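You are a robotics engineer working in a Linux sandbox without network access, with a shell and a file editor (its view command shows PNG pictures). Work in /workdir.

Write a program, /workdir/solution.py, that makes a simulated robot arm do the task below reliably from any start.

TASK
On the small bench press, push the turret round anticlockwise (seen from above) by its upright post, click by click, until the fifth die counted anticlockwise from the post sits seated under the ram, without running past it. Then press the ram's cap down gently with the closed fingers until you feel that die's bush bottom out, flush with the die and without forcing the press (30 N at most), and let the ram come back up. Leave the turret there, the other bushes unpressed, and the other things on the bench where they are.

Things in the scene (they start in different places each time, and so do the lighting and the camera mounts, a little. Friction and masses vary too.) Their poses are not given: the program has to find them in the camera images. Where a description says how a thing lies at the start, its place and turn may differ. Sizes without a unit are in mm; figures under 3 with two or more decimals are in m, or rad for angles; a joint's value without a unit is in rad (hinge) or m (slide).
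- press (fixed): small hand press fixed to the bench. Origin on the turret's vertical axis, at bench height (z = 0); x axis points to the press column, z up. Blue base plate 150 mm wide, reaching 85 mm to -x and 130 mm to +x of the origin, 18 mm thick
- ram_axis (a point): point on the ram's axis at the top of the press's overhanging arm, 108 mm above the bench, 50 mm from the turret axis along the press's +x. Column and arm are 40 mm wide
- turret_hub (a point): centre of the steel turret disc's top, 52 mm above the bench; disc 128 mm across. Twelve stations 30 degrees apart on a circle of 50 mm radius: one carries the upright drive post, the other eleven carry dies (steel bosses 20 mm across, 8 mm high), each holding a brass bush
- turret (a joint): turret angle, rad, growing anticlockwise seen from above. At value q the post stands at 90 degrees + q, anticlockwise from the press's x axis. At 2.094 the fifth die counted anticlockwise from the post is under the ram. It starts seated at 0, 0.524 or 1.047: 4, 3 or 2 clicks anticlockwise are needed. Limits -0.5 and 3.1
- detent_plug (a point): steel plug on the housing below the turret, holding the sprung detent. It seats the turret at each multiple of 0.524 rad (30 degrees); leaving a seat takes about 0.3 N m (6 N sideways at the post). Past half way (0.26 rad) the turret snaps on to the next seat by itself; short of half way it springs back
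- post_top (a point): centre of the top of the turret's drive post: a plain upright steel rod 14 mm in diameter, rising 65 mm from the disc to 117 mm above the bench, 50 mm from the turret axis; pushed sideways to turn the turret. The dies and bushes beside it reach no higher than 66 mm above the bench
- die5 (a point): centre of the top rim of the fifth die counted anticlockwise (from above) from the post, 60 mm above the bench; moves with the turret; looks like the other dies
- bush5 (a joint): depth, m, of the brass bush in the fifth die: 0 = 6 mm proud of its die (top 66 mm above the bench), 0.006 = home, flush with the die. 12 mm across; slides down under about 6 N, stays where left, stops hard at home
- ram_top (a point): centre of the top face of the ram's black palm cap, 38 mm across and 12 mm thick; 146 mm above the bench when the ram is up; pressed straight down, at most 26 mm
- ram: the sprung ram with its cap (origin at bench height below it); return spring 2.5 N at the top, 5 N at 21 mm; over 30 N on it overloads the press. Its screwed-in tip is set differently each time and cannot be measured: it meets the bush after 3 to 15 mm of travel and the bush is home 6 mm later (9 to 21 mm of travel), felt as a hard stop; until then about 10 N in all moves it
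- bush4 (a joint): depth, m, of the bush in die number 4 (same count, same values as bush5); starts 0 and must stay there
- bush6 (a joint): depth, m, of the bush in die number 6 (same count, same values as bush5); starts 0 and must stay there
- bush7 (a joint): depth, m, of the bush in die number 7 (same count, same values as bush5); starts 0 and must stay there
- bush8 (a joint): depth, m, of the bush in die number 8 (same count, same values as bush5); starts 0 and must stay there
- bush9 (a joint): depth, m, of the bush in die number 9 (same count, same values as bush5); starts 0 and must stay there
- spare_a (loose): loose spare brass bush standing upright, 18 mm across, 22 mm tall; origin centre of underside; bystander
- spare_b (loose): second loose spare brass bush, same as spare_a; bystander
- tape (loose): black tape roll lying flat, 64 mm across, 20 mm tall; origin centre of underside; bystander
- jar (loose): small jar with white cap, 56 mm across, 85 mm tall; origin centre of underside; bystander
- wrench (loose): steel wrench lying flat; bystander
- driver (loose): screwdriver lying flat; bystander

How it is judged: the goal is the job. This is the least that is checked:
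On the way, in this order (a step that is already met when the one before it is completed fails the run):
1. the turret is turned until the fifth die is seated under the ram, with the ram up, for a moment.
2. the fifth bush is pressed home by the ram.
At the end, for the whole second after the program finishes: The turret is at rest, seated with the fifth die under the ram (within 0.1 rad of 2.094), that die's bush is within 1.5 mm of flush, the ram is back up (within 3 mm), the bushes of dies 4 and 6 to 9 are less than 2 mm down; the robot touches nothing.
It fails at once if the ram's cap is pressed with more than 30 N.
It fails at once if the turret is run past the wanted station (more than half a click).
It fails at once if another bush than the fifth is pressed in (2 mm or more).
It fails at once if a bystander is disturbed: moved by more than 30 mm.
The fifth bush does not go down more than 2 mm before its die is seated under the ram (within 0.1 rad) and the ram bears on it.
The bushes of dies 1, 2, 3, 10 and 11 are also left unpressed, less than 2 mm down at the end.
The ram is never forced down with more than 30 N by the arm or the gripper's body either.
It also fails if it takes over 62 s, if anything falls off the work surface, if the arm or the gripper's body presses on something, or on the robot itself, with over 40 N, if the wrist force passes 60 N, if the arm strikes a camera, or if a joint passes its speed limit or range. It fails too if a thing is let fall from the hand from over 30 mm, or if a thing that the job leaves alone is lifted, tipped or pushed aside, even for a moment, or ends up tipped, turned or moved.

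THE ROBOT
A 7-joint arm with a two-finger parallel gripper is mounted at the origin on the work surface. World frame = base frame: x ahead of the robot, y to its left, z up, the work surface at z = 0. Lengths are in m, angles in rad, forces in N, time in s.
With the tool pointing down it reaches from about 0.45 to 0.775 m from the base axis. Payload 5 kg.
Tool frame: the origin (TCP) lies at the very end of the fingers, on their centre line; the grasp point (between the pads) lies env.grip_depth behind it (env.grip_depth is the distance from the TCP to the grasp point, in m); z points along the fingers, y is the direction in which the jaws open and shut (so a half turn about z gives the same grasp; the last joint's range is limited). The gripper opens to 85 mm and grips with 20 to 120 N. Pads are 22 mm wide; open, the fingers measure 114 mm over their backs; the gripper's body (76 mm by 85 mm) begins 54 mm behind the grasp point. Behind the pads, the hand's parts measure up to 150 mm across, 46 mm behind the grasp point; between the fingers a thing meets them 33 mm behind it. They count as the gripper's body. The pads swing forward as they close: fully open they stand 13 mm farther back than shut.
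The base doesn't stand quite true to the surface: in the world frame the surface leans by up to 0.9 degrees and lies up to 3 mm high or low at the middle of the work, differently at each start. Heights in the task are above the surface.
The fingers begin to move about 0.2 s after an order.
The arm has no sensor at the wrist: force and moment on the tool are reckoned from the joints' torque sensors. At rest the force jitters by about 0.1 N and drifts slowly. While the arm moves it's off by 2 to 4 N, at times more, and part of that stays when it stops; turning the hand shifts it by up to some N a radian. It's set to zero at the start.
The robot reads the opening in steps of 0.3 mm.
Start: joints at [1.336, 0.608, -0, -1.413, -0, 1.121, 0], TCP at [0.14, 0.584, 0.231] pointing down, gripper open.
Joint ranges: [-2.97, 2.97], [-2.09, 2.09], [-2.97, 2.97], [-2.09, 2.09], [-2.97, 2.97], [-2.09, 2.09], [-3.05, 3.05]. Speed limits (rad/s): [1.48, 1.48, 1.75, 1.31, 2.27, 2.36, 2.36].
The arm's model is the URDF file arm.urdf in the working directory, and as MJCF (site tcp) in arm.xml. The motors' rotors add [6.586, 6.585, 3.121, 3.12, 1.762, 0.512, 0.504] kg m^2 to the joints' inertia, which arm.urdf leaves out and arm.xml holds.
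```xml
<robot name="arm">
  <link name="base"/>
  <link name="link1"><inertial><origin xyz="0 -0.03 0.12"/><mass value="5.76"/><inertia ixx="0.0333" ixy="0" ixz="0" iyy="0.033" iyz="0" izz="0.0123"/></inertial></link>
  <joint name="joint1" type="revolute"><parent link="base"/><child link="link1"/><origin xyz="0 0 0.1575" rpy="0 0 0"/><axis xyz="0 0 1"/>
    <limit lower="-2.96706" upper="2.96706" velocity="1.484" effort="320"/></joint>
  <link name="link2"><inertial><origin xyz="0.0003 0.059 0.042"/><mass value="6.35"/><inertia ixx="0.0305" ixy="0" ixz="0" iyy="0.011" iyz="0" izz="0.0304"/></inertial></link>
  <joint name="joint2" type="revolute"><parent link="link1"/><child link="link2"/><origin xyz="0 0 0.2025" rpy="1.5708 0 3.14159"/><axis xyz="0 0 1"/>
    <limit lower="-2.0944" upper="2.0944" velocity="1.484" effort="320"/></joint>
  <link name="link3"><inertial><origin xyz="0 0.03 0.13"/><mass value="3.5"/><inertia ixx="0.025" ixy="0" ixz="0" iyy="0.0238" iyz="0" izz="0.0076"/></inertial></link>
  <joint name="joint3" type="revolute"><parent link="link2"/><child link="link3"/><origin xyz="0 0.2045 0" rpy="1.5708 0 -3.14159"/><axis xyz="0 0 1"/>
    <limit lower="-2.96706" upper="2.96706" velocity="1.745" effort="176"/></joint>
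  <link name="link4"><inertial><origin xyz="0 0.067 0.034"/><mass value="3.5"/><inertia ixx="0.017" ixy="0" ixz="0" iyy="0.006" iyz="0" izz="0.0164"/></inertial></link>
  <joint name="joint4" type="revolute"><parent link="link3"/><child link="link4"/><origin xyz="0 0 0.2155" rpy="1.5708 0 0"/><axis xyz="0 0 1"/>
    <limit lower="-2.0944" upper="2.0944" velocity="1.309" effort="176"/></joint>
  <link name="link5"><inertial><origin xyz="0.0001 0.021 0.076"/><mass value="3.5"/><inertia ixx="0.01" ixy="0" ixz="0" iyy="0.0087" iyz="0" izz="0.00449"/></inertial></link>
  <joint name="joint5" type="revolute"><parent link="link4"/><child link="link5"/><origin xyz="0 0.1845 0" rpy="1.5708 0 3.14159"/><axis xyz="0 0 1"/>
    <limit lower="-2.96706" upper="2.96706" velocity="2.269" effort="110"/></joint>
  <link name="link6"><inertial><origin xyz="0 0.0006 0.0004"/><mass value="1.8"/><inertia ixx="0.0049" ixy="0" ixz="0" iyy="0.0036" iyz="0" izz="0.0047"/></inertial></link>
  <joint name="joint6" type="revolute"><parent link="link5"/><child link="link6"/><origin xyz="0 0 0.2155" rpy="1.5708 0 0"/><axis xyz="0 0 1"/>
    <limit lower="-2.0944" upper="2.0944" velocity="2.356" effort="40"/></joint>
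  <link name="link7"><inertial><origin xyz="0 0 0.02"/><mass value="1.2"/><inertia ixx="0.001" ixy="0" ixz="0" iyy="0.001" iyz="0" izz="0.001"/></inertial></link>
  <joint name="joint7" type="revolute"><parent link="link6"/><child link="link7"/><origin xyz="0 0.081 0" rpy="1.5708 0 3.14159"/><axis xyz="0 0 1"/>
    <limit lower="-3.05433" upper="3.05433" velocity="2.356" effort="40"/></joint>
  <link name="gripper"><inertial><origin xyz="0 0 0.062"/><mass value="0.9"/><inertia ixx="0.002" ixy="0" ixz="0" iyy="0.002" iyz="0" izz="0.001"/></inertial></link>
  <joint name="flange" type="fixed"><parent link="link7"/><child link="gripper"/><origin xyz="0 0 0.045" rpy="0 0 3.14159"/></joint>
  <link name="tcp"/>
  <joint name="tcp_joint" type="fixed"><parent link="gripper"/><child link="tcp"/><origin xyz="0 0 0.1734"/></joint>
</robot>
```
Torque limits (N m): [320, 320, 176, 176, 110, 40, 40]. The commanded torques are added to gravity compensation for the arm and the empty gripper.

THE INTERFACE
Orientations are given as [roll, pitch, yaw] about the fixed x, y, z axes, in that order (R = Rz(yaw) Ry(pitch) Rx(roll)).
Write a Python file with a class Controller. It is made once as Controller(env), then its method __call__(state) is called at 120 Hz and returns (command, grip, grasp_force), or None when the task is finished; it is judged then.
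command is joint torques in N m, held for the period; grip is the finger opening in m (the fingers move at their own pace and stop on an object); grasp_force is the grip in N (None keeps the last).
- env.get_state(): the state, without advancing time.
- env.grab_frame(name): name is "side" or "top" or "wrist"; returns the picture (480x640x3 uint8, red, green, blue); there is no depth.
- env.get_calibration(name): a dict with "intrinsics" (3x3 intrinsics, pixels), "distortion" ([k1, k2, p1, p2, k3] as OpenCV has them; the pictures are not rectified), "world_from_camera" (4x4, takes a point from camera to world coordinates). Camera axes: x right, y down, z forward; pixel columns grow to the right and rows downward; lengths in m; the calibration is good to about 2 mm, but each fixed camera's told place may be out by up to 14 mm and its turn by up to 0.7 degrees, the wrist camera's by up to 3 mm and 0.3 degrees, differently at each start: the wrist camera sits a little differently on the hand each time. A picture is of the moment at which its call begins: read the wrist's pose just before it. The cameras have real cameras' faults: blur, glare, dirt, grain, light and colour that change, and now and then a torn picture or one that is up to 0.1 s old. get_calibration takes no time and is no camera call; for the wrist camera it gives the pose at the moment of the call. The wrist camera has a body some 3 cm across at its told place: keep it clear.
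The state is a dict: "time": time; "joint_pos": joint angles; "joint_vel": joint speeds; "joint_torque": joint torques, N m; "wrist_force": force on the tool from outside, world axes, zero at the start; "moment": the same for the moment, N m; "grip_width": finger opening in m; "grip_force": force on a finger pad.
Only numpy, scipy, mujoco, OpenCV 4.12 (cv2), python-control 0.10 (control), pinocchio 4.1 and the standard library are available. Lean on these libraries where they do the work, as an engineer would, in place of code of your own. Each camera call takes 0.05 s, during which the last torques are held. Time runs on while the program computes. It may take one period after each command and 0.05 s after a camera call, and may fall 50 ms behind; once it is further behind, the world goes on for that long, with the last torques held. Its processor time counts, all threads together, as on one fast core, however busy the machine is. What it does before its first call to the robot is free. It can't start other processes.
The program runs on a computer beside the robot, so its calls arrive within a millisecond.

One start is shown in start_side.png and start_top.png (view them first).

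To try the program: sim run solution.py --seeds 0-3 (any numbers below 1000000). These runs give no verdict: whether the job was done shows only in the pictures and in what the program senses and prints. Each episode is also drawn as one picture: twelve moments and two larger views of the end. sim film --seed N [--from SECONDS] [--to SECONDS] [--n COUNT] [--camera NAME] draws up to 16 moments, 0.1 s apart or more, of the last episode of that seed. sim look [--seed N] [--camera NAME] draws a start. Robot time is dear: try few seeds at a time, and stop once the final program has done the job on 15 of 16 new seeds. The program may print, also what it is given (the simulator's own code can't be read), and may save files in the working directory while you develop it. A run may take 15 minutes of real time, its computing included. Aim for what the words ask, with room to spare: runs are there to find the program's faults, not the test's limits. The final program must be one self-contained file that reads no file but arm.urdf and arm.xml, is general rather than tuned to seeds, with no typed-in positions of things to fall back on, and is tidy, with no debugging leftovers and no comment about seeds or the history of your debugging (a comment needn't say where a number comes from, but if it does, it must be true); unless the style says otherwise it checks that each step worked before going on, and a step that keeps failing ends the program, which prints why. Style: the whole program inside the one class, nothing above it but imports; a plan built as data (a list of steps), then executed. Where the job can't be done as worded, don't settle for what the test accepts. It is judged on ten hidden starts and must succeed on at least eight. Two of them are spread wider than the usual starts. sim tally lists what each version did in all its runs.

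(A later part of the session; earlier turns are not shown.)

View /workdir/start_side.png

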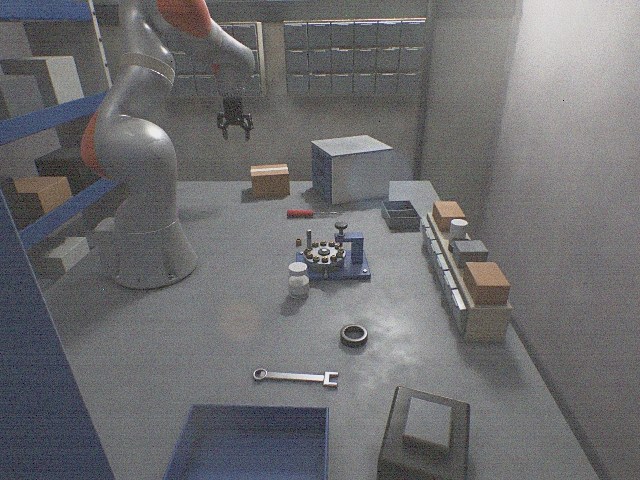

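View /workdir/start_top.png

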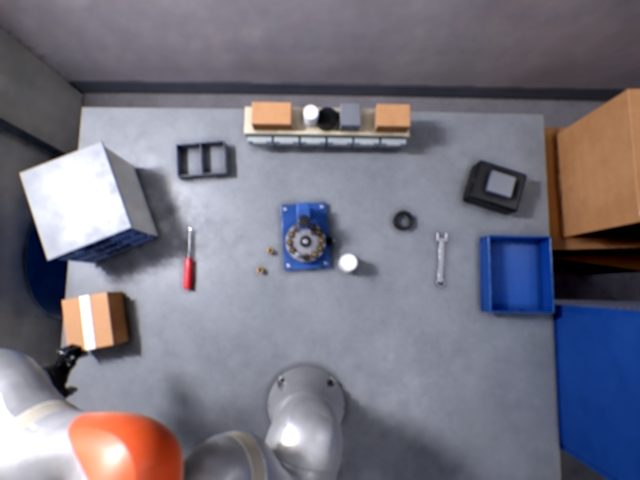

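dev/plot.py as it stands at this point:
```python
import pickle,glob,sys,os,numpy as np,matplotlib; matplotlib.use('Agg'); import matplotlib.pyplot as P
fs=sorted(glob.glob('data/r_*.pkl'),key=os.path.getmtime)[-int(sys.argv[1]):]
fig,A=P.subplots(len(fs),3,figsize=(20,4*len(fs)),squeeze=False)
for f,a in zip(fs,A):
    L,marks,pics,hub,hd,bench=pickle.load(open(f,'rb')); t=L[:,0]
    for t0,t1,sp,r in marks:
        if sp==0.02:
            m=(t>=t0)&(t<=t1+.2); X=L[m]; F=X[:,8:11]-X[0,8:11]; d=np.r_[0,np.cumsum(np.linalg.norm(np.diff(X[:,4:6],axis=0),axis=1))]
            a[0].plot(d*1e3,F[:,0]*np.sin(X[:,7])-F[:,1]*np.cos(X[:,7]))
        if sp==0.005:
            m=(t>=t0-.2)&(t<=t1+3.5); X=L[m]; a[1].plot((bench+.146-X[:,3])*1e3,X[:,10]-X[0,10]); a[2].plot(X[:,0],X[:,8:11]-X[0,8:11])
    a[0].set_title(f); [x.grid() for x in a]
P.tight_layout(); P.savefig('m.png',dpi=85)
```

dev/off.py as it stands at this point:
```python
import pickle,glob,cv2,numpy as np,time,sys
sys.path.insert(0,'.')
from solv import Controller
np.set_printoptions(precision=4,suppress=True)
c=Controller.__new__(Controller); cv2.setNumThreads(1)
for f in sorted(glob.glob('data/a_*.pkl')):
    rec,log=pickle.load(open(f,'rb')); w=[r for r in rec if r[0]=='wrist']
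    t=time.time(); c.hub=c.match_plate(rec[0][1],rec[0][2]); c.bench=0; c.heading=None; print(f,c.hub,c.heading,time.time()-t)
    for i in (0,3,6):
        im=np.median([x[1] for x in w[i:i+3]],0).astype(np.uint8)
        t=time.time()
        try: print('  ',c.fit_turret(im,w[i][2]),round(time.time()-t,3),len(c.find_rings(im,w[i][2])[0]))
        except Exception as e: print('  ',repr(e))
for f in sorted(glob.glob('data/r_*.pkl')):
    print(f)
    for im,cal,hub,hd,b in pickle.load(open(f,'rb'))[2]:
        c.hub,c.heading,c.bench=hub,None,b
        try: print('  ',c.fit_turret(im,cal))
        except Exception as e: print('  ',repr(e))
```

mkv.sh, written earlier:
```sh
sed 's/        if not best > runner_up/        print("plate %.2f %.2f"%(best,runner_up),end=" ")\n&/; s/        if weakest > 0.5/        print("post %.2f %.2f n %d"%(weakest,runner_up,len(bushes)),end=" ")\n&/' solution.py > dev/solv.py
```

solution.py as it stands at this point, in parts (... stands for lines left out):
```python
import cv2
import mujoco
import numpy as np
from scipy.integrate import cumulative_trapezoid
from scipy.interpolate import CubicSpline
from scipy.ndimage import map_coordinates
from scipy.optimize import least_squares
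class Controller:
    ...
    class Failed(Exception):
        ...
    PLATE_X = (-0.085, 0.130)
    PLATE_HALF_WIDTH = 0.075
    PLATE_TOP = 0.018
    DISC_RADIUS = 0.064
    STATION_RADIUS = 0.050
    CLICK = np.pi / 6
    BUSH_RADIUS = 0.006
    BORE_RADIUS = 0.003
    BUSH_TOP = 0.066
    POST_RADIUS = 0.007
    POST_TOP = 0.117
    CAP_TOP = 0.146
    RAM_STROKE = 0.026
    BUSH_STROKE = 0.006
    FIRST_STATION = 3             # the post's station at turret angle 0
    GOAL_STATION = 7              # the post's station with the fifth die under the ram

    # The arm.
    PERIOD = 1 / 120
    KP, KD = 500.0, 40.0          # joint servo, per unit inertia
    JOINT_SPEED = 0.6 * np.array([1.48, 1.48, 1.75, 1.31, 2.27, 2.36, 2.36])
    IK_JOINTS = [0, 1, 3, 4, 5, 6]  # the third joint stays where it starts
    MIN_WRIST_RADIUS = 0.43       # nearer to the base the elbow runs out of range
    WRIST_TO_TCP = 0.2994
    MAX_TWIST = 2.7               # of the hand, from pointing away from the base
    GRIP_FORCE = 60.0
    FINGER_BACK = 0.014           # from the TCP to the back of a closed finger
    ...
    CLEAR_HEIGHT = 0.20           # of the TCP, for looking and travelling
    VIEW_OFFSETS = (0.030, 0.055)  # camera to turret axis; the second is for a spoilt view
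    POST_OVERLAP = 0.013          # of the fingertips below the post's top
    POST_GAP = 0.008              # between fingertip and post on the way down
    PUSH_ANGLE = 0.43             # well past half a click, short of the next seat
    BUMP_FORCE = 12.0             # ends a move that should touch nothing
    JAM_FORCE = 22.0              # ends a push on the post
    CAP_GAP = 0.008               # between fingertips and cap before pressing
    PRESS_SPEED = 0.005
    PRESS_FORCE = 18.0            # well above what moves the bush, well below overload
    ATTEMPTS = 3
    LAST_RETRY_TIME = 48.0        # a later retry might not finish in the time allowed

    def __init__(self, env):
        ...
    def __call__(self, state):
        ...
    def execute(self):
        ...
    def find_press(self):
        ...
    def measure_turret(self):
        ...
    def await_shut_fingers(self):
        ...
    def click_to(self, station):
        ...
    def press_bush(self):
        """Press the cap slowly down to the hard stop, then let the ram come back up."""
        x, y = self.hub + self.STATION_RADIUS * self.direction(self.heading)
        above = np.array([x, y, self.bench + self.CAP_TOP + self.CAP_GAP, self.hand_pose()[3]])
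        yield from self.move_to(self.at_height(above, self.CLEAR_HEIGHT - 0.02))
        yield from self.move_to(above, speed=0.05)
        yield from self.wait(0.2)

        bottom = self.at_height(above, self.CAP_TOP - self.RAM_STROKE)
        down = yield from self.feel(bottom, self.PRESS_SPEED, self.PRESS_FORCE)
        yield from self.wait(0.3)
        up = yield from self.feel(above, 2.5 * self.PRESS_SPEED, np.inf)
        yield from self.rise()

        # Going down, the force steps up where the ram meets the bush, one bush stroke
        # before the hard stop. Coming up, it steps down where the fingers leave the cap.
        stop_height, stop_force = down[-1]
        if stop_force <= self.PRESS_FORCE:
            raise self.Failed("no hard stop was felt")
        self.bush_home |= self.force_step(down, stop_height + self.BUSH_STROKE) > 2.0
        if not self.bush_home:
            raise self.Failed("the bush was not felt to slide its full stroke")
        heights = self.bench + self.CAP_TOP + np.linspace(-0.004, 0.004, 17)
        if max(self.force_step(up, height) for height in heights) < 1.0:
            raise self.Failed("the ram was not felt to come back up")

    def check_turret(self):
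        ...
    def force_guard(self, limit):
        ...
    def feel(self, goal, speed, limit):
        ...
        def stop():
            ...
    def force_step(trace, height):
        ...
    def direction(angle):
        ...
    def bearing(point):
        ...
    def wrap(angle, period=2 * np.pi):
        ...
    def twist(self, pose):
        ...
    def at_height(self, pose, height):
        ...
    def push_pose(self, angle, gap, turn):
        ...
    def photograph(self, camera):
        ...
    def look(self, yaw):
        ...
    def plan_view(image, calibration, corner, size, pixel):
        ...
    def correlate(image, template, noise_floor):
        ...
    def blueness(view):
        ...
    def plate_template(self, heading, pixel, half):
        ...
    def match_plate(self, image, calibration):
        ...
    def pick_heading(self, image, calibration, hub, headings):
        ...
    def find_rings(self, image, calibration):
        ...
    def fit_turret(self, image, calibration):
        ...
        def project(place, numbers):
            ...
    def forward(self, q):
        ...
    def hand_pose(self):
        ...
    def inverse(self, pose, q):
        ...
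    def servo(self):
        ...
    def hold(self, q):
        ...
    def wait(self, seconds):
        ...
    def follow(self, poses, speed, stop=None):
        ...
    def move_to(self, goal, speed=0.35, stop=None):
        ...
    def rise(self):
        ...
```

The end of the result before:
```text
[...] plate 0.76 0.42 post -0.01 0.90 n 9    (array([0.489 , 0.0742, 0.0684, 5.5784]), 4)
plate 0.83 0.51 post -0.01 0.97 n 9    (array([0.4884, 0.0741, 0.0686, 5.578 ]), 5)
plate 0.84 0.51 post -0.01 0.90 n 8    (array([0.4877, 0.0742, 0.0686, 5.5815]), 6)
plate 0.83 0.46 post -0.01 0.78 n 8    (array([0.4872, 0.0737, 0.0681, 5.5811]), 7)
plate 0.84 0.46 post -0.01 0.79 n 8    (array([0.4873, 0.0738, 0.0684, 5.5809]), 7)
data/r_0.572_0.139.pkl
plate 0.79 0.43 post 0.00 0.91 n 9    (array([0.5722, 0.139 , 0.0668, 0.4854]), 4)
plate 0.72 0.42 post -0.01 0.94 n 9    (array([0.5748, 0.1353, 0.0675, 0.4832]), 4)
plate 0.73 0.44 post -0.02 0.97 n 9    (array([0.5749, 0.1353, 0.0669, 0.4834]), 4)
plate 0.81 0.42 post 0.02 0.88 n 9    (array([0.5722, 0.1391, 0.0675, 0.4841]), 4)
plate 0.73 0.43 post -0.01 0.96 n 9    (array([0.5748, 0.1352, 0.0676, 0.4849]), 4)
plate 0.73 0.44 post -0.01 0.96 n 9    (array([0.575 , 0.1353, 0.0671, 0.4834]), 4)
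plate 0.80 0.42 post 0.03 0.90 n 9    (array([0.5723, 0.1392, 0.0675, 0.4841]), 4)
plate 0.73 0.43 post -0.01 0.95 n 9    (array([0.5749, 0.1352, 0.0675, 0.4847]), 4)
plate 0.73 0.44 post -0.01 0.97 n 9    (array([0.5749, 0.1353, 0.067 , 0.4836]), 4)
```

```bash
cd /workdir; rm data/r_0.572*; for s in 116 120 143 100 111 138; do sim run dev/d.py --seeds $s; done; python3 dev/plot.py 6
```

View /workdir/m.png

```text
seed 116: ran (37.14 s, 0.07 s of it while the program computed)
  peaks (forces smoothed over 0.04 s; joint_speed as a share of its limit): {'wrist_N': 18.57, 'joint_speed': 0.6}
  printed:
    top [0.565 0.15 ]
    3.4 (array([0.5722, 0.139 , 0.0668, 0.4854]), 4)
    6.7 (array([0.5748, 0.1353, 0.0675, 0.4832]), 4)
    13.0 (array([0.5757, 0.1378, 0.067 , 0.4843]), 5)
    18.5 (array([0.5752, 0.1386, 0.0666, 0.4854]), 6)
    24.0 (array([0.5742, 0.1393, 0.0667, 0.4851]), 7)
    guards {12.0: 3.6, 22.0: 10.7} stop mm 15.2 bush step 6.0 plateau max 9.2
    release step, mm (2.3, 2.5)
    35.8 (array([0.5742, 0.1393, 0.0666, 0.4839]), 7)
    Done: the fifth die is under the ram and its bush is home.
seed 116 drawn, picture: /workdir/pics/film_15_116.png
1 run
seed 120: ran (36.66 s, 0.08 s of it while the program computed)
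  peaks (forces smoothed over 0.04 s; joint_speed as a share of its limit): {'wrist_N': 18.12, 'joint_speed': 0.6}
  printed:
    top [ 0.505 -0.145]
    4.2 (array([ 0.5023, -0.1294,  0.0613, -0.1248]), 4)
    7.5 (array([ 0.5039, -0.1302,  0.0606, -0.1271]), 4)
    13.7 (array([ 0.5037, -0.1292,  0.061 , -0.1295]), 5)
    19.2 (array([ 0.5033, -0.1291,  0.0614, -0.1276]), 6)
    24.7 (array([ 0.5029, -0.1291,  0.061 , -0.126 ]), 7)
    guards {12.0: 4.2, 22.0: 9.5} stop mm 11.8 bush step 7.4 plateau max 9.4
    release step, mm (1.6, 3.5)
    35.4 (array([ 0.5029, -0.1291,  0.061 , -0.126 ]), 7)
    Done: the fifth die is under the ram and its bush is home.
seed 120 drawn, picture: /workdir/pics/film_16_120.png
1 run
seed 143: ran (30.12 s, 0.07 s of it while the program computed)
  peaks (forces smoothed over 0.04 s; joint_speed as a share of its limit): {'wrist_N': 15.67, 'joint_speed': 0.6}
  printed:
    top [0.49 0.14]
    3.3 (array([0.4872, 0.1321, 0.0626, 0.1161]), 5)
    6.6 (array([0.4849, 0.1353, 0.0615, 0.1124]), 5)
    12.9 (array([0.4842, 0.133 , 0.0627, 0.1173]), 6)
    18.5 (array([0.4846, 0.1321, 0.0627, 0.118 ]), 7)
    guards {12.0: 4.3, 22.0: 9.7} stop mm 11.1 bush step 6.0 plateau max 10.7
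    release step, mm (1.7, 4.0)
    28.8 (array([0.4846, 0.1322, 0.0627, 0.1195]), 7)
    Done: the fifth die is under the ram and its bush is home.
seed 143 drawn, picture: /workdir/pics/film_17_143.png
1 run
seed 100: ran (31.42 s, 0.07 s of it while the program computed)
  peaks (forces smoothed over 0.04 s; joint_speed as a share of its limit): {'wrist_N': 17.26, 'joint_speed': 0.6}
  printed:
    top [ 0.66 -0.1 ]
    4.2 (array([ 0.6608, -0.0811,  0.0641,  5.6809]), 5)
    7.5 (array([ 0.6602, -0.0759,  0.0634,  5.678 ]), 5)
    13.6 (array([ 0.6583, -0.0772,  0.0636,  5.6793]), 6)
    19.1 (array([ 0.658 , -0.0786,  0.0636,  5.6792]), 7)
    guards {12.0: 4.5, 22.0: 8.5} stop mm 11.4 bush step 5.9 plateau max 10.3
    release step, mm (2.0, -0.5)
    30.1 (array([ 0.6579, -0.0786,  0.0634,  5.68  ]), 7)
    Done: the fifth die is under the ram and its bush is home.
seed 100 drawn, picture: /workdir/pics/film_18_100.png
1 run
seed 111: ran (31.55 s, 0.07 s of it while the program computed)
  peaks (forces smoothed over 0.04 s; joint_speed as a share of its limit): {'wrist_N': 16.67, 'joint_speed': 0.6}
  printed:
    top [ 0.445 -0.185]
    4.3 (array([ 0.4451, -0.167 ,  0.0686, -0.1494]), 5)
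    7.6 (array([ 0.4445, -0.1642,  0.0685, -0.1493]), 5)
    14.2 (array([ 0.4434, -0.1661,  0.0685, -0.1507]), 6)
    19.7 (array([ 0.4439, -0.1666,  0.0684, -0.1483]), 7)
    guards {12.0: 3.7, 22.0: 9.4} stop mm 11.0 bush step 5.5 plateau max 10.9
    release step, mm (2.9, 0.0)
    30.2 (array([ 0.4439, -0.1666,  0.0686, -0.1486]), 7)
    Done: the fifth die is under the ram and its bush is home.
seed 111 drawn, picture: /workdir/pics/film_19_111.png
1 run
seed 138: ran (31.16 s, 0.05 s of it while the program computed)
  peaks (forces smoothed over 0.04 s; joint_speed as a share of its limit): {'wrist_N': 17.91, 'joint_speed': 0.6}
  printed:
    top [0.5   0.035]
    3.6 (array([0.4943, 0.0411, 0.063 , 0.4256]), 5)
    6.9 (array([0.5014, 0.0401, 0.0619, 0.4225]), 5)
    13.6 (array([0.4974, 0.0441, 0.062 , 0.4243]), 6)
    19.1 (array([0.4958, 0.0434, 0.063 , 0.4229]), 7)
    guards {12.0: 4.4, 22.0: 8.4} stop mm 12.7 bush step 6.3 plateau max 8.8
    release step, mm (2.4, 0.0)
    29.9 (array([0.4957, 0.0434, 0.0631, 0.4243]), 7)
    Done: the fifth die is under the ram and its bush is home.
seed 138 drawn, picture: /workdir/pics/film_20_138.png
1 run
```

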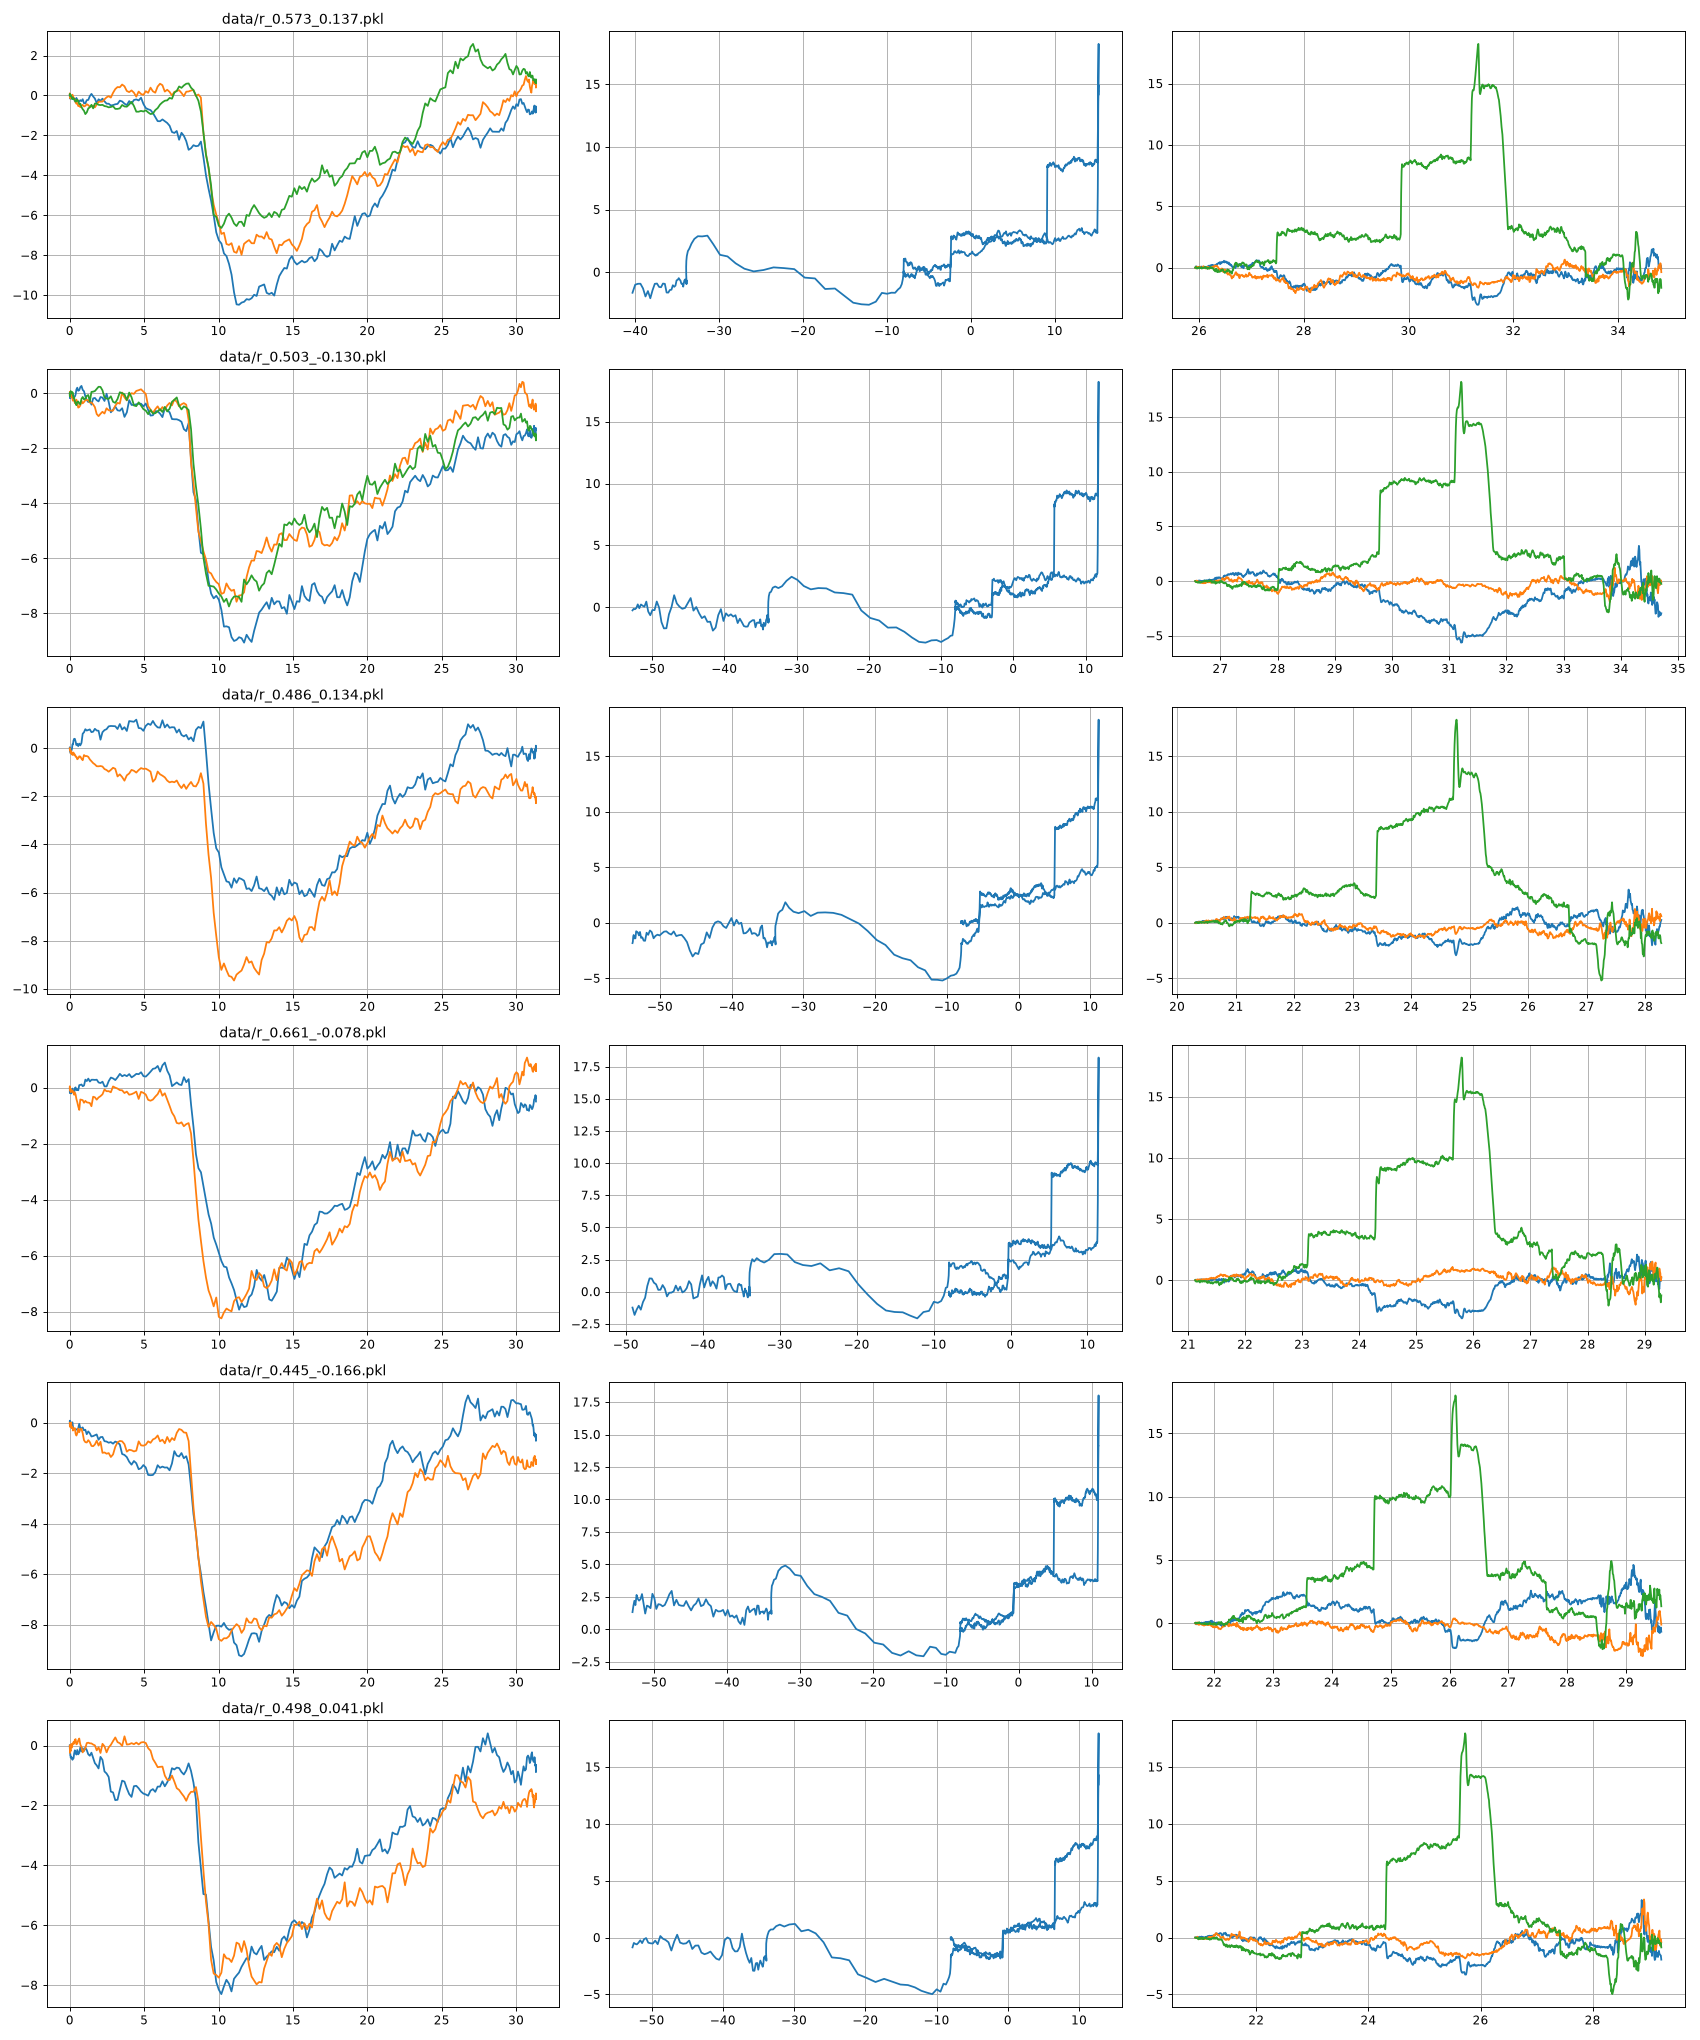

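```bash
cd /workdir; python3 - <<'E'
s=open('solution.py').read()
def rep(a,b):
    global s
    assert s.count(a)==1,a
    s=s.replace(a,b)
rep("    RAM_STROKE = 0.026\n","    RAM_TRAVEL = (0.009, 0.021)   # least and most travel down to the hard stop\n")
rep("CAP_GAP = 0.008               # between fingertips and cap before pressing","HEIGHT_MARGIN = 0.012         # on the cap's height as the camera gives it")
rep("self.CAP_TOP + self.CAP_GAP, self.hand_pose()[3]])","height, self.hand_pose()[3]])")
rep("        above = np.array([x, y,","        height = self.CAP_TOP + self.HEIGHT_MARGIN\n        above = np.array([x, y,")
rep("self.CAP_TOP - self.RAM_STROKE)","self.CAP_TOP - self.RAM_TRAVEL[1] - self.HEIGHT_MARGIN)")
rep("""before the hard stop. Coming up, it steps down where the fingers leave the cap.""","""before the hard stop. If the ram comes back up, the fingers leave the cap at the
        # height at which they met it, so both traces have a step there.""")
rep("""        heights = self.bench + self.CAP_TOP + np.linspace(-0.004, 0.004, 17)
        if max(self.force_step(up, height) for height in heights) < 1.0:
""","""        heights = stop_height + np.linspace(*self.RAM_TRAVEL, 25)
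        if max(min(self.force_step(down, z), self.force_step(up, z)) for z in heights) < 1.0:
""")
open('solution.py','w').write(s)
E
python3 - <<'E'
import pickle,glob,numpy as np
from solution import Controller as C
for f in glob.glob('data/r_*'):
    L,marks,*_=pickle.load(open(f,'rb')); i=[m[2] for m in marks].index(.005)
    d,u=[L[(L[:,0]>=m[0])&(L[:,0]<=m[1])][:,[3,10]] for m in marks[i:i+2]]
    print(max((round(min(C.force_step(d,d[-1,0]+z),C.force_step(u,d[-1,0]+z)),2),round(z,4)) for z in np.linspace(.009,.021,25)))
E
sh dev/mkv.sh; python3 dev/off.py | grep -v data | tail -36 | cut -c1-40 | paste - - -; cat solution.py; awk 'length>100' solution.py
```

```text
(np.float64(2.77), np.float64(0.0115))
(np.float64(1.98), np.float64(0.011))
(np.float64(1.62), np.float64(0.0155))
(np.float64(2.51), np.float64(0.017))
(np.float64(2.34), np.float64(0.0175))
(np.float64(2.3), np.float64(0.013))
(np.float64(2.54), np.float64(0.021))
plate 0.77 0.45 post -0.00 0.98 n 9    (	plate 0.77 0.45 post -0.00 0.97 n 9    (	plate 0.80 0.42 post -0.00 0.88 n 9    (
plate 0.80 0.50 post -0.13 0.67 n 9    (	plate 0.85 0.48 post -0.06 0.81 n 8    (	plate 0.84 0.52 post 0.00 0.92 n 9    (a
plate 0.84 0.53 post -0.01 0.95 n 9    (	plate 0.67 0.34 post 0.01 0.94 n 9    (a	plate 0.84 0.52 post 0.01 0.79 n 9    (a
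plate 0.76 0.42 post -0.01 0.90 n 9    (	plate 0.83 0.51 post -0.01 0.97 n 9    (	plate 0.84 0.51 post -0.01 0.90 n 8    (
plate 0.83 0.46 post -0.01 0.78 n 8    (	plate 0.84 0.46 post -0.01 0.79 n 8    (	plate 0.80 0.47 post -0.05 0.92 n 9    (
plate 0.68 0.37 post -0.08 0.84 n 9    (	plate 0.80 0.53 post -0.06 0.90 n 8    (	plate 0.83 0.44 post -0.04 0.91 n 8    (
plate 0.83 0.44 post -0.05 0.96 n 8    (	plate 0.79 0.44 post -0.00 0.90 n 9    (	plate 0.73 0.45 post -0.00 0.64 n 9    (
plate 0.82 0.47 post -0.01 0.92 n 9    (	plate 0.81 0.48 post -0.02 0.83 n 8    (	plate 0.82 0.46 post -0.01 0.78 n 8    (
plate 0.82 0.46 post -0.01 0.79 n 8    (	plate 0.79 0.43 post 0.00 0.91 n 9    (a	plate 0.72 0.42 post -0.01 0.94 n 9    (
plate 0.83 0.44 post -0.01 0.90 n 9    (	plate 0.84 0.54 post -0.02 0.94 n 8    (	plate 0.83 0.44 post -0.02 0.92 n 8    (
plate 0.83 0.44 post -0.02 0.92 n 8    (	plate 0.75 0.47 post -0.01 0.96 n 8    (	plate 0.77 0.45 post -0.00 0.80 n 9    (
plate 0.82 0.47 post -0.00 0.63 n 8    (	plate 0.82 0.49 post 0.00 0.48 n 8    (a	plate 0.83 0.49 post 0.00 0.49 n 8    (a
import cv2
import mujoco
import numpy as np
from scipy.integrate import cumulative_trapezoid
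from scipy.interpolate import CubicSpline
from scipy.ndimage import map_coordinates
from scipy.optimize import least_squares


class Controller:
    """Indexes the press's turret click by click, then presses the fifth bush home.

    The job is a list of steps. Each step is a generator that yields once per control
    period, checks its own result and raises Failed if that is wrong. A hand pose is
    (x, y, z, yaw) of the TCP with the fingers down. Stations are the twelve places round
    the turret axis, numbered anticlockwise from the one under the ram.
    """

    class Failed(Exception):
        """A step did not work."""

    # The press. Heights are above the bench.
    PLATE_X = (-0.085, 0.130)
    PLATE_HALF_WIDTH = 0.075
    PLATE_TOP = 0.018
    DISC_RADIUS = 0.064
    STATION_RADIUS = 0.050
    CLICK = np.pi / 6
    BUSH_RADIUS = 0.006
    BORE_RADIUS = 0.003
    BUSH_TOP = 0.066
    POST_RADIUS = 0.007
    POST_TOP = 0.117
    CAP_TOP = 0.146
    RAM_TRAVEL = (0.009, 0.021)   # least and most travel down to the hard stop
    BUSH_STROKE = 0.006
    FIRST_STATION = 3             # the post's station at turret angle 0
    GOAL_STATION = 7              # the post's station with the fifth die under the ram

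    # The arm.
    PERIOD = 1 / 120
    KP, KD = 500.0, 40.0          # joint servo, per unit inertia
    JOINT_SPEED = 0.6 * np.array([1.48, 1.48, 1.75, 1.31, 2.27, 2.36, 2.36])
    IK_JOINTS = [0, 1, 3, 4, 5, 6]  # the third joint stays where it starts
    MIN_WRIST_RADIUS = 0.43       # nearer to the base the elbow runs out of range
    WRIST_TO_TCP = 0.2994
    MAX_TWIST = 2.7               # of the hand, from pointing away from the base
    GRIP_FORCE = 60.0
    FINGER_BACK = 0.014           # from the TCP to the back of a closed finger

    # The job.
    CLEAR_HEIGHT = 0.20           # of the TCP, for looking and travelling
    VIEW_OFFSETS = (0.030, 0.055)  # camera to turret axis; the second is for a spoilt view
    POST_OVERLAP = 0.013          # of the fingertips below the post's top
    POST_GAP = 0.008              # between fingertip and post on the way down
    PUSH_ANGLE = 0.43             # well past half a click, short of the next seat
    BUMP_FORCE = 12.0             # ends a move that should touch nothing
    JAM_FORCE = 22.0              # ends a push on the post
    HEIGHT_MARGIN = 0.012         # on the cap's height as the camera gives it
    PRESS_SPEED = 0.005
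    PRESS_FORCE = 18.0            # well above what moves the bush, well below overload
    ATTEMPTS = 3
    LAST_RETRY_TIME = 48.0        # a later retry might not finish in the time allowed

    def __init__(self, env):
        cv2.setNumThreads(1)
        self.model = mujoco.MjModel.from_xml_path("arm.xml")
        self.data = mujoco.MjData(self.model)
        self.env = env
        self.state = env.get_state()
        self.hold(self.state["joint_pos"].copy())

        position, rotation = self.forward(self.q_ref)
        camera = env.get_calibration("wrist")["world_from_camera"][:3, 3]
        self.camera_in_hand = rotation.T @ (camera - position)

        self.hub = None           # turret axis, (x, y)
        self.heading = None       # direction of the press's x axis
        self.bench = 0.0          # height of the bench at the press
        self.post = None          # station at which the post was last seen
        self.bush_home = False

        self.plan = [
            ("find the press", self.find_press, ()),
            ("measure the turret", self.measure_turret, ()),
            ("shut the fingers", self.await_shut_fingers, ()),
            *[(f"click the post on to station {station}", self.click_to, (station,))
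              for station in range(self.FIRST_STATION + 1, self.GOAL_STATION + 1)],
            ("press the bush home", self.press_bush, ()),
            ("check the turret", self.check_turret, ()),
        ]
        self.job = self.execute()

    def __call__(self, state):
        self.state = state
        try:
            next(self.job)
        except StopIteration:
            return None
        return self.servo(), 0.0, self.GRIP_FORCE

    def execute(self):
        """Run the plan. A failed step is tried again from a clear height."""
        for name, step, arguments in self.plan:
            for attempt in range(1, self.ATTEMPTS + 1):
                try:
                    yield from step(*arguments)
                    break
                except self.Failed as reason:
                    print(f"Could not {name} (attempt {attempt}): {reason}.")
                    yield from self.rise()
                    if attempt == self.ATTEMPTS or self.state["time"] > self.LAST_RETRY_TIME:
                        print(f"Giving up: could not {name}.")
                        return
        print("Done: the fifth die is under the ram and its bush is home.")

    # ------------------------------------------------------------------ steps

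    def find_press(self):
        """Get the press's rough place from the top camera."""
        self.hub = self.match_plate(*(yield from self.photograph("top")))

    def measure_turret(self):
        """Measure the turret with the hand turned both ways, so mounting errors cancel."""
        first, post = yield from self.look(self.bearing(self.hub) + np.pi / 2)
        self.hub = first[:2]
        second, post_again = yield from self.look(self.bearing(self.hub) - np.pi / 2)
        change = np.append(second[:3] - first[:3], self.wrap(second[3] - first[3]))
        if post != post_again or np.linalg.norm(change[:3]) > 0.016 or abs(change[3]) > 0.06:
            raise self.Failed("the two views of the turret disagree")
        x, y, bush_top, self.heading = first + change / 2
        self.hub, self.bench, self.post = np.array([x, y]), bush_top - self.BUSH_TOP, post

    def await_shut_fingers(self):
        """The fingers are ordered shut throughout; make sure of it before using them."""
        if self.state["grip_width"] > 0.003:
            yield from self.wait(1.0)
        if self.state["grip_width"] > 0.003:
            raise self.Failed("the fingers are still open")

    def click_to(self, station):
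        """Push the post on by one click, unless it has been seen at that station already."""
        if self.post is None:
            _, self.post = yield from self.look(self.hand_pose()[3])
        if self.post > self.GOAL_STATION:
            raise self.Failed("the turret stands past the wanted station")
        if self.post >= station:
            return
        angle = self.heading + self.post * self.CLICK
        self.post = None

        # The jaws' axis follows the post's path, so the flat back of a finger pushes.
        middle = self.push_pose(angle + self.PUSH_ANGLE / 2, 0.0, np.pi)
        turn = np.pi if abs(self.twist(middle)) + self.PUSH_ANGLE < self.MAX_TWIST else 0.0
        behind = self.push_pose(angle, self.POST_GAP, turn)
        yield from self.move_to(self.at_height(behind, self.CLEAR_HEIGHT - 0.03))
        if (yield from self.move_to(behind, speed=0.07, stop=self.force_guard(self.BUMP_FORCE))):
            raise self.Failed("the fingers met something on the way down")

        lead_in = [self.push_pose(angle, gap, turn) for gap in np.linspace(self.POST_GAP, 0, 5)]
        arc = [self.push_pose(angle + a, 0.0, turn) for a in np.linspace(0, self.PUSH_ANGLE, 12)]
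        if (yield from self.follow(lead_in + arc[1:], 0.02, self.force_guard(self.JAM_FORCE))):
            raise self.Failed("the turret is jammed")
        yield from self.wait(0.2)

        yield from self.rise()
        _, self.post = yield from self.look(self.hand_pose()[3])
        if self.post != station:
            raise self.Failed(f"the post stands at station {self.post}")

    def press_bush(self):
        """Press the cap slowly down to the hard stop, then let the ram come back up."""
        x, y = self.hub + self.STATION_RADIUS * self.direction(self.heading)
        height = self.CAP_TOP + self.HEIGHT_MARGIN
        above = np.array([x, y, self.bench + height, self.hand_pose()[3]])
        yield from self.move_to(self.at_height(above, self.CLEAR_HEIGHT - 0.02))
        yield from self.move_to(above, speed=0.05)
        yield from self.wait(0.2)

        bottom = self.at_height(above, self.CAP_TOP - self.RAM_TRAVEL[1] - self.HEIGHT_MARGIN)
        down = yield from self.feel(bottom, self.PRESS_SPEED, self.PRESS_FORCE)
        yield from self.wait(0.3)
        up = yield from self.feel(above, 2.5 * self.PRESS_SPEED, np.inf)
        yield from self.rise()

        # Going down, the force steps up where the ram meets the bush, one bush stroke
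        # before the hard stop. If the ram comes back up, the fingers leave the cap at the
        # height at which they met it, so both traces have a step there.
        stop_height, stop_force = down[-1]
        if stop_force <= self.PRESS_FORCE:
            raise self.Failed("no hard stop was felt")
        self.bush_home |= self.force_step(down, stop_height + self.BUSH_STROKE) > 2.0
        if not self.bush_home:
            raise self.Failed("the bush was not felt to slide its full stroke")
        heights = stop_height + np.linspace(*self.RAM_TRAVEL, 25)
        if max(min(self.force_step(down, z), self.force_step(up, z)) for z in heights) < 1.0:
            raise self.Failed("the ram was not felt to come back up")

    def check_turret(self):
        """Look once more, which also leaves the hand clear of everything."""
        _, self.post = yield from self.look(self.hand_pose()[3])
        if self.post != self.GOAL_STATION:
            raise self.Failed(f"the post stands at station {self.post}")

    # ------------------------------------------------------------------ touch

    def force_guard(self, limit):
        """A stop condition: the force on the hand has changed by more than the limit."""
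        zero = self.state["wrist_force"].copy()
        return lambda: np.linalg.norm(self.state["wrist_force"] - zero) > limit

    def feel(self, goal, speed, limit):
        """Move until the upward force has grown by the limit. Returns rows of (height, force)."""
        zero, trace = self.state["wrist_force"][2], []

        def stop():
            height = self.forward(self.state["joint_pos"])[0][2]
            trace.append((height, self.state["wrist_force"][2] - zero))
            return trace[-1][1] > limit

        yield from self.move_to(goal, speed, stop)
        return np.array(trace)

    @staticmethod
    def force_step(trace, height):
        """How much greater the force is just below this height than just above it."""
        below, above = (trace[np.abs(trace[:, 0] - height - side) < 0.0008, 1]
                        for side in (-0.0016, 0.0016))
        return below.mean() - above.mean() if below.size and above.size else 0.0

    # --------------------------------------------------------------- geometry

    @staticmethod
    def direction(angle):
        return np.stack([np.cos(angle), np.sin(angle)], axis=-1)

    @staticmethod
    def bearing(point):
        return np.arctan2(point[1], point[0])

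    @staticmethod
    def wrap(angle, period=2 * np.pi):
        return (angle + period / 2) % period - period / 2

    def twist(self, pose):
        """The hand's yaw from pointing away from the base: what the last joint supplies."""
        return self.wrap(pose[3] - self.bearing(pose))

    def at_height(self, pose, height):
        return np.array([pose[0], pose[1], self.bench + height, pose[3]])

    def push_pose(self, angle, gap, turn):
        """Hand pose with the fingertips a gap behind a post standing at this world angle."""
        post = self.hub + self.STATION_RADIUS * self.direction(angle)
        back = self.POST_RADIUS + self.FINGER_BACK + gap
        x, y = post - back * self.direction(angle + np.pi / 2)
        return np.array([x, y, self.bench + self.POST_TOP - self.POST_OVERLAP, angle + turn])

    # ----------------------------------------------------------------- vision

    def photograph(self, camera):
        """Median of three pictures taken at rest, which rejects a torn one, and calibration."""
        yield from self.wait(0.15)
        frames = []
        for _ in range(3):
            calibration = self.env.get_calibration(camera)
            frames.append(self.env.grab_frame(camera))
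            yield
            yield from self.wait(0.04)
        a, b, c = frames
        return np.maximum(np.minimum(a, b), np.minimum(np.maximum(a, b), c)), calibration

    def look(self, yaw):
        """View the turret from above. Returns (x, y, bush top, heading) and the post's station."""
        ahead, aside = self.camera_in_hand[:2]
        for offset in self.VIEW_OFFSETS:
            x, y = (self.hub - (ahead - offset) * self.direction(yaw)
                    - aside * self.direction(yaw - np.pi / 2))
            yield from self.move_to(np.array([x, y, self.bench + self.CLEAR_HEIGHT, yaw]))
            try:
                return self.fit_turret(*(yield from self.photograph("wrist")))
            except self.Failed:
                if offset == self.VIEW_OFFSETS[-1]:
                    raise

    @staticmethod
    def plan_view(image, calibration, corner, size, pixel):
        """Resample a picture on to the level plane through corner; columns are x, rows y."""
        pose = calibration["world_from_camera"]
        plane = np.column_stack([[pixel, 0, 0], [0, pixel, 0], corner - pose[:3, 3]])
        maps = cv2.initUndistortRectifyMap(
            calibration["intrinsics"], calibration["distortion"],
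            np.linalg.inv(pose[:3, :3].T @ plane), np.eye(3), size, cv2.CV_32FC1)
        return cv2.remap(image, *maps, cv2.INTER_LINEAR).astype(np.float32)

    @staticmethod
    def correlate(image, template, noise_floor):
        """Normalised correlation. The noise floor keeps blank, blown-out areas from matching."""
        dither = np.float32(noise_floor * (-1) ** np.indices(image.shape).sum(axis=0))
        return cv2.matchTemplate(image + dither, template, cv2.TM_CCOEFF_NORMED)

    @staticmethod
    def blueness(view):
        red, blue = view[..., 0], view[..., 2]
        return (blue - red) / (blue + red + 20)

    def plate_template(self, heading, pixel, half):
        """The base plate less the turret disc, with the turret axis in the middle."""
        x, y = np.meshgrid(*[pixel * np.arange(-half, half + 1)] * 2)
        c, s = self.direction(heading)
        u, v = c * x + s * y, c * y - s * x
        inside = np.minimum.reduce([u - self.PLATE_X[0], self.PLATE_X[1] - u,
                                    self.PLATE_HALF_WIDTH - np.abs(v),
                                    np.hypot(u, v) - self.DISC_RADIUS])
        return np.clip(inside / pixel + 0.5, 0, 1).astype(np.float32)

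    def match_plate(self, image, calibration):
        """Find the turret axis by the blue base plate, anywhere ahead of the robot."""
        pixel, half = 0.005, 34
        corner = np.array([0.15, -0.70, self.PLATE_TOP])
        blue = self.blueness(self.plan_view(cv2.GaussianBlur(image, (0, 0), 1.0), calibration,
                                            corner, (170, 280), pixel))
        scores = np.max([self.correlate(blue, self.plate_template(heading, pixel, half), 0.015)
                         for heading in np.radians(np.arange(0, 360, 6))], axis=0)
        _, score, _, place = cv2.minMaxLoc(scores)
        if score < 0.45:
            raise self.Failed("no blue base plate in the top camera's picture")
        return corner[:2] + pixel * (np.array(place) + half)

    def pick_heading(self, image, calibration, hub, headings):
        """Of these headings of the press, the one that best explains the base plate's outline."""
        pixel, half = 0.003, 52
        corner = np.append(hub - pixel * half, self.bench + self.PLATE_TOP)
        view = self.plan_view(cv2.blur(image, (5, 5)), calibration,
                              corner, (2 * half + 1,) * 2, pixel)
        radius = np.hypot(*np.meshgrid(*[pixel * np.arange(-half, half + 1)] * 2))
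        usable = view.any(axis=2) & (radius > 1.25 * self.DISC_RADIUS)
        blue = self.blueness(view)[usable]
        scores = [np.corrcoef(blue, self.plate_template(heading, pixel, half)[usable])[0, 1]
                  for heading in headings]
        runner_up, best = np.sort(scores)[-2:]
        if not best > runner_up + 0.05:
            raise self.Failed("cannot tell which way the press faces")
        return headings[np.argmax(scores)]

    def find_rings(self, image, calibration):
        """Find brass rings at the height of the bush tops.

        Returns their centres, and a function giving the ring contrast at any (x, y).
        """
        pixel, half, size = 0.0005, 17, 520
        corner = np.append(self.hub - pixel * size / 2, self.bench + self.BUSH_TOP)
        view = self.plan_view(cv2.medianBlur(image, 3), calibration, corner, (size, size), pixel)
        steel = np.median(view[200:-200, 200:-200], axis=(0, 1)) + 1
        brass = cv2.GaussianBlur((view / steel) @ np.float32([0.6, 0.4, -1.0]), (0, 0), 1.0)
        radius = np.hypot(*np.meshgrid(*[pixel * np.arange(-half, half + 1)] * 2))
        ring = (radius > self.BORE_RADIUS) & (radius < self.BUSH_RADIUS)
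        ring = cv2.GaussianBlur(ring.astype(np.float32), (0, 0), 1.5)
        score = self.correlate(brass, ring, 0.01)
        contrast = cv2.dilate(cv2.matchTemplate(brass, ring, cv2.TM_CCOEFF), np.ones((3, 3)))
        rows, columns = np.nonzero((score > 0.72) & (score == cv2.dilate(score, np.ones((21, 21)))))
        origin = corner[:2] + pixel * half
        return (origin + pixel * np.column_stack([columns, rows]),
                lambda points: map_coordinates(contrast.T, (points - origin).T / pixel, order=1))

    def fit_turret(self, image, calibration):
        """Fit the stations to the bushes; the post is at the one open station without a bush."""
        rings, contrast_at = self.find_rings(image, calibration)
        offsets = np.stack(np.meshgrid(*[np.arange(-0.06, 0.06, 0.001)] * 2), axis=-1)
        centres = self.hub + offsets.reshape(-1, 2)
        misfit = np.abs(np.linalg.norm(rings - centres[:, None], axis=2) - self.STATION_RADIUS)
        best = np.argmin(np.minimum(misfit, 0.004).sum(axis=1))
        centre, bushes = centres[best], rings[misfit[best] < 0.003]
        if len(bushes) < 6:
            raise self.Failed(f"only {len(bushes)} bushes are in sight")

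        angles = self.bearing((bushes - centre).T)
        phase = np.angle(np.exp(12j * angles).sum()) / 12
        if self.heading is None:
            ram = self.pick_heading(image, calibration, centre, phase + self.CLICK * np.arange(12))
        else:
            ram = self.heading
        heading = ram + self.wrap(phase - ram, self.CLICK)
        stations = np.round((angles - heading) / self.CLICK)
        camera = calibration["world_from_camera"][:3, 3]
        level = self.bench + self.BUSH_TOP

        def project(place, numbers):
            """Where the bushes at these stations appear in the plan view."""
            x, y, z, angle = place
            points = (x, y) + self.STATION_RADIUS * self.direction(angle + numbers * self.CLICK)
            return camera[:2] + (points - camera[:2]) * (camera[2] - level) / (camera[2] - z)

        fit = least_squares(lambda place: 1000 * (project(place, stations) - bushes).ravel(),
                            [*centre, level, heading], loss="cauchy", f_scale=0.5, x_scale="jac")
        if np.median(np.abs(fit.fun)) > 1.0:
            raise self.Failed("the bushes do not fit the turret")
        if abs(fit.x[3] - ram) > 0.06:
            raise self.Failed("the turret is not seated")

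        candidates = np.arange(self.FIRST_STATION, self.GOAL_STATION + 2)
        contrast = contrast_at(project(fit.x, candidates))
        weakest, runner_up = np.sort(contrast)[:2] / np.median(contrast)
        if weakest > 0.5 * runner_up or runner_up < 0.2:
            raise self.Failed("cannot tell the post from the dies")
        return fit.x, int(candidates[np.argmin(contrast)])

    # ----------------------------------------------------------------- motion

    def forward(self, q):
        self.data.qpos[:] = q
        mujoco.mj_kinematics(self.model, self.data)
        mujoco.mj_comPos(self.model, self.data)
        tcp = self.data.site("tcp")
        return tcp.xpos.copy(), tcp.xmat.reshape(3, 3).copy()

    def hand_pose(self):
        """The commanded hand pose."""
        position, rotation = self.forward(self.q_ref)
        return np.append(position, self.bearing(rotation[:, 0]))

    def inverse(self, pose, q):
        """Joint angles for a hand pose, starting from q. Close to the base the hand leans."""
        c, s = self.direction(pose[3])
        lean = max(0.0, self.MIN_WRIST_RADIUS - np.hypot(*pose[:2])) / self.WRIST_TO_TCP
        lean_axis = np.append(self.direction(self.bearing(pose) + np.pi / 2), 0.0)
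        goal = cv2.Rodrigues(lean * lean_axis)[0] @ np.array([[c, s, 0], [s, -c, 0], [0, 0, -1]])
        q, jacobian = q.copy(), np.zeros((6, 7))
        for _ in range(20):
            position, rotation = self.forward(q)
            error = np.append(pose[:3] - position, cv2.Rodrigues(goal @ rotation.T)[0])
            if np.abs(error).max() < 2e-5:
                if np.all(np.abs(q) < self.model.jnt_range[:, 1] - 0.02):
                    return q
                break
            mujoco.mj_jacSite(self.model, self.data, jacobian[:3], jacobian[3:], 0)
            q[self.IK_JOINTS] += np.linalg.solve(jacobian[:, self.IK_JOINTS], error)
        raise self.Failed("it is out of the arm's reach")

    def servo(self):
        """Computed torque; gravity is compensated by the robot."""
        q, dq = self.state["joint_pos"], self.state["joint_vel"]
        self.forward(q)
        mujoco.mj_makeM(self.model, self.data)
        torque = np.zeros(7)
        mujoco.mj_mulM(self.model, self.data, torque,
                       self.ddq_ref + self.KP * (self.q_ref - q) + self.KD * (self.dq_ref - dq))
        return torque

    def hold(self, q):
        self.q_ref, self.dq_ref, self.ddq_ref = q, np.zeros(7), np.zeros(7)

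    def wait(self, seconds):
        end = self.state["time"] + seconds
        while self.state["time"] < end:
            yield

    def follow(self, poses, speed, stop=None):
        """Move through evenly spaced poses. Returns True if stop() ended the move early."""
        joints = [self.q_ref]
        for pose in poses[1:]:
            joints.append(self.inverse(pose, joints[-1]))
        path = CubicSpline(np.linspace(0, 1, len(joints)), joints)
        length = np.linalg.norm(np.diff(np.array(poses)[:, :3], axis=0), axis=1).sum()
        cruise = max(length / speed, (np.abs(path(path.x, 1)) / self.JOINT_SPEED).max(), 0.1)
        ramp = min(cruise, 0.45)
        times = np.arange(0, cruise + ramp + self.PERIOD, self.PERIOD)
        rate = np.sin(np.pi / 2 * np.minimum(np.minimum(times, times[-1] - times) / ramp, 1)) ** 2
        progress = cumulative_trapezoid(rate, initial=0)
        q = path(progress / progress[-1])
        dq = np.gradient(q, self.PERIOD, axis=0)
        ddq = np.gradient(dq, self.PERIOD, axis=0)

        yield
        start = self.state["time"]
        while (i := round((self.state["time"] - start) / self.PERIOD)) < len(times):
            if stop is not None and stop():
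                self.hold(self.q_ref)
                return True
            self.q_ref, self.dq_ref, self.ddq_ref = q[i], dq[i], ddq[i]
            yield
        self.hold(q[-1])
        return False

    def move_to(self, goal, speed=0.35, stop=None):
        """Move the hand to a pose, evenly in radius, bearing, height and twist."""
        ends = [(np.hypot(*pose[:2]), self.bearing(pose), pose[2], self.twist(pose))
                for pose in (self.hand_pose(), goal)]
        poses = [np.array([*radius * self.direction(bearing), z, bearing + twist])
                 for radius, bearing, z, twist in np.linspace(*ends, 13)]
        return (yield from self.follow(poses, speed, stop))

    def rise(self):
        """Lift the hand straight up until it clears the press."""
        clear = self.at_height(self.hand_pose(), self.CLEAR_HEIGHT - 0.02)
        if self.hand_pose()[2] < clear[2]:
            yield from self.move_to(clear, speed=0.15)
```

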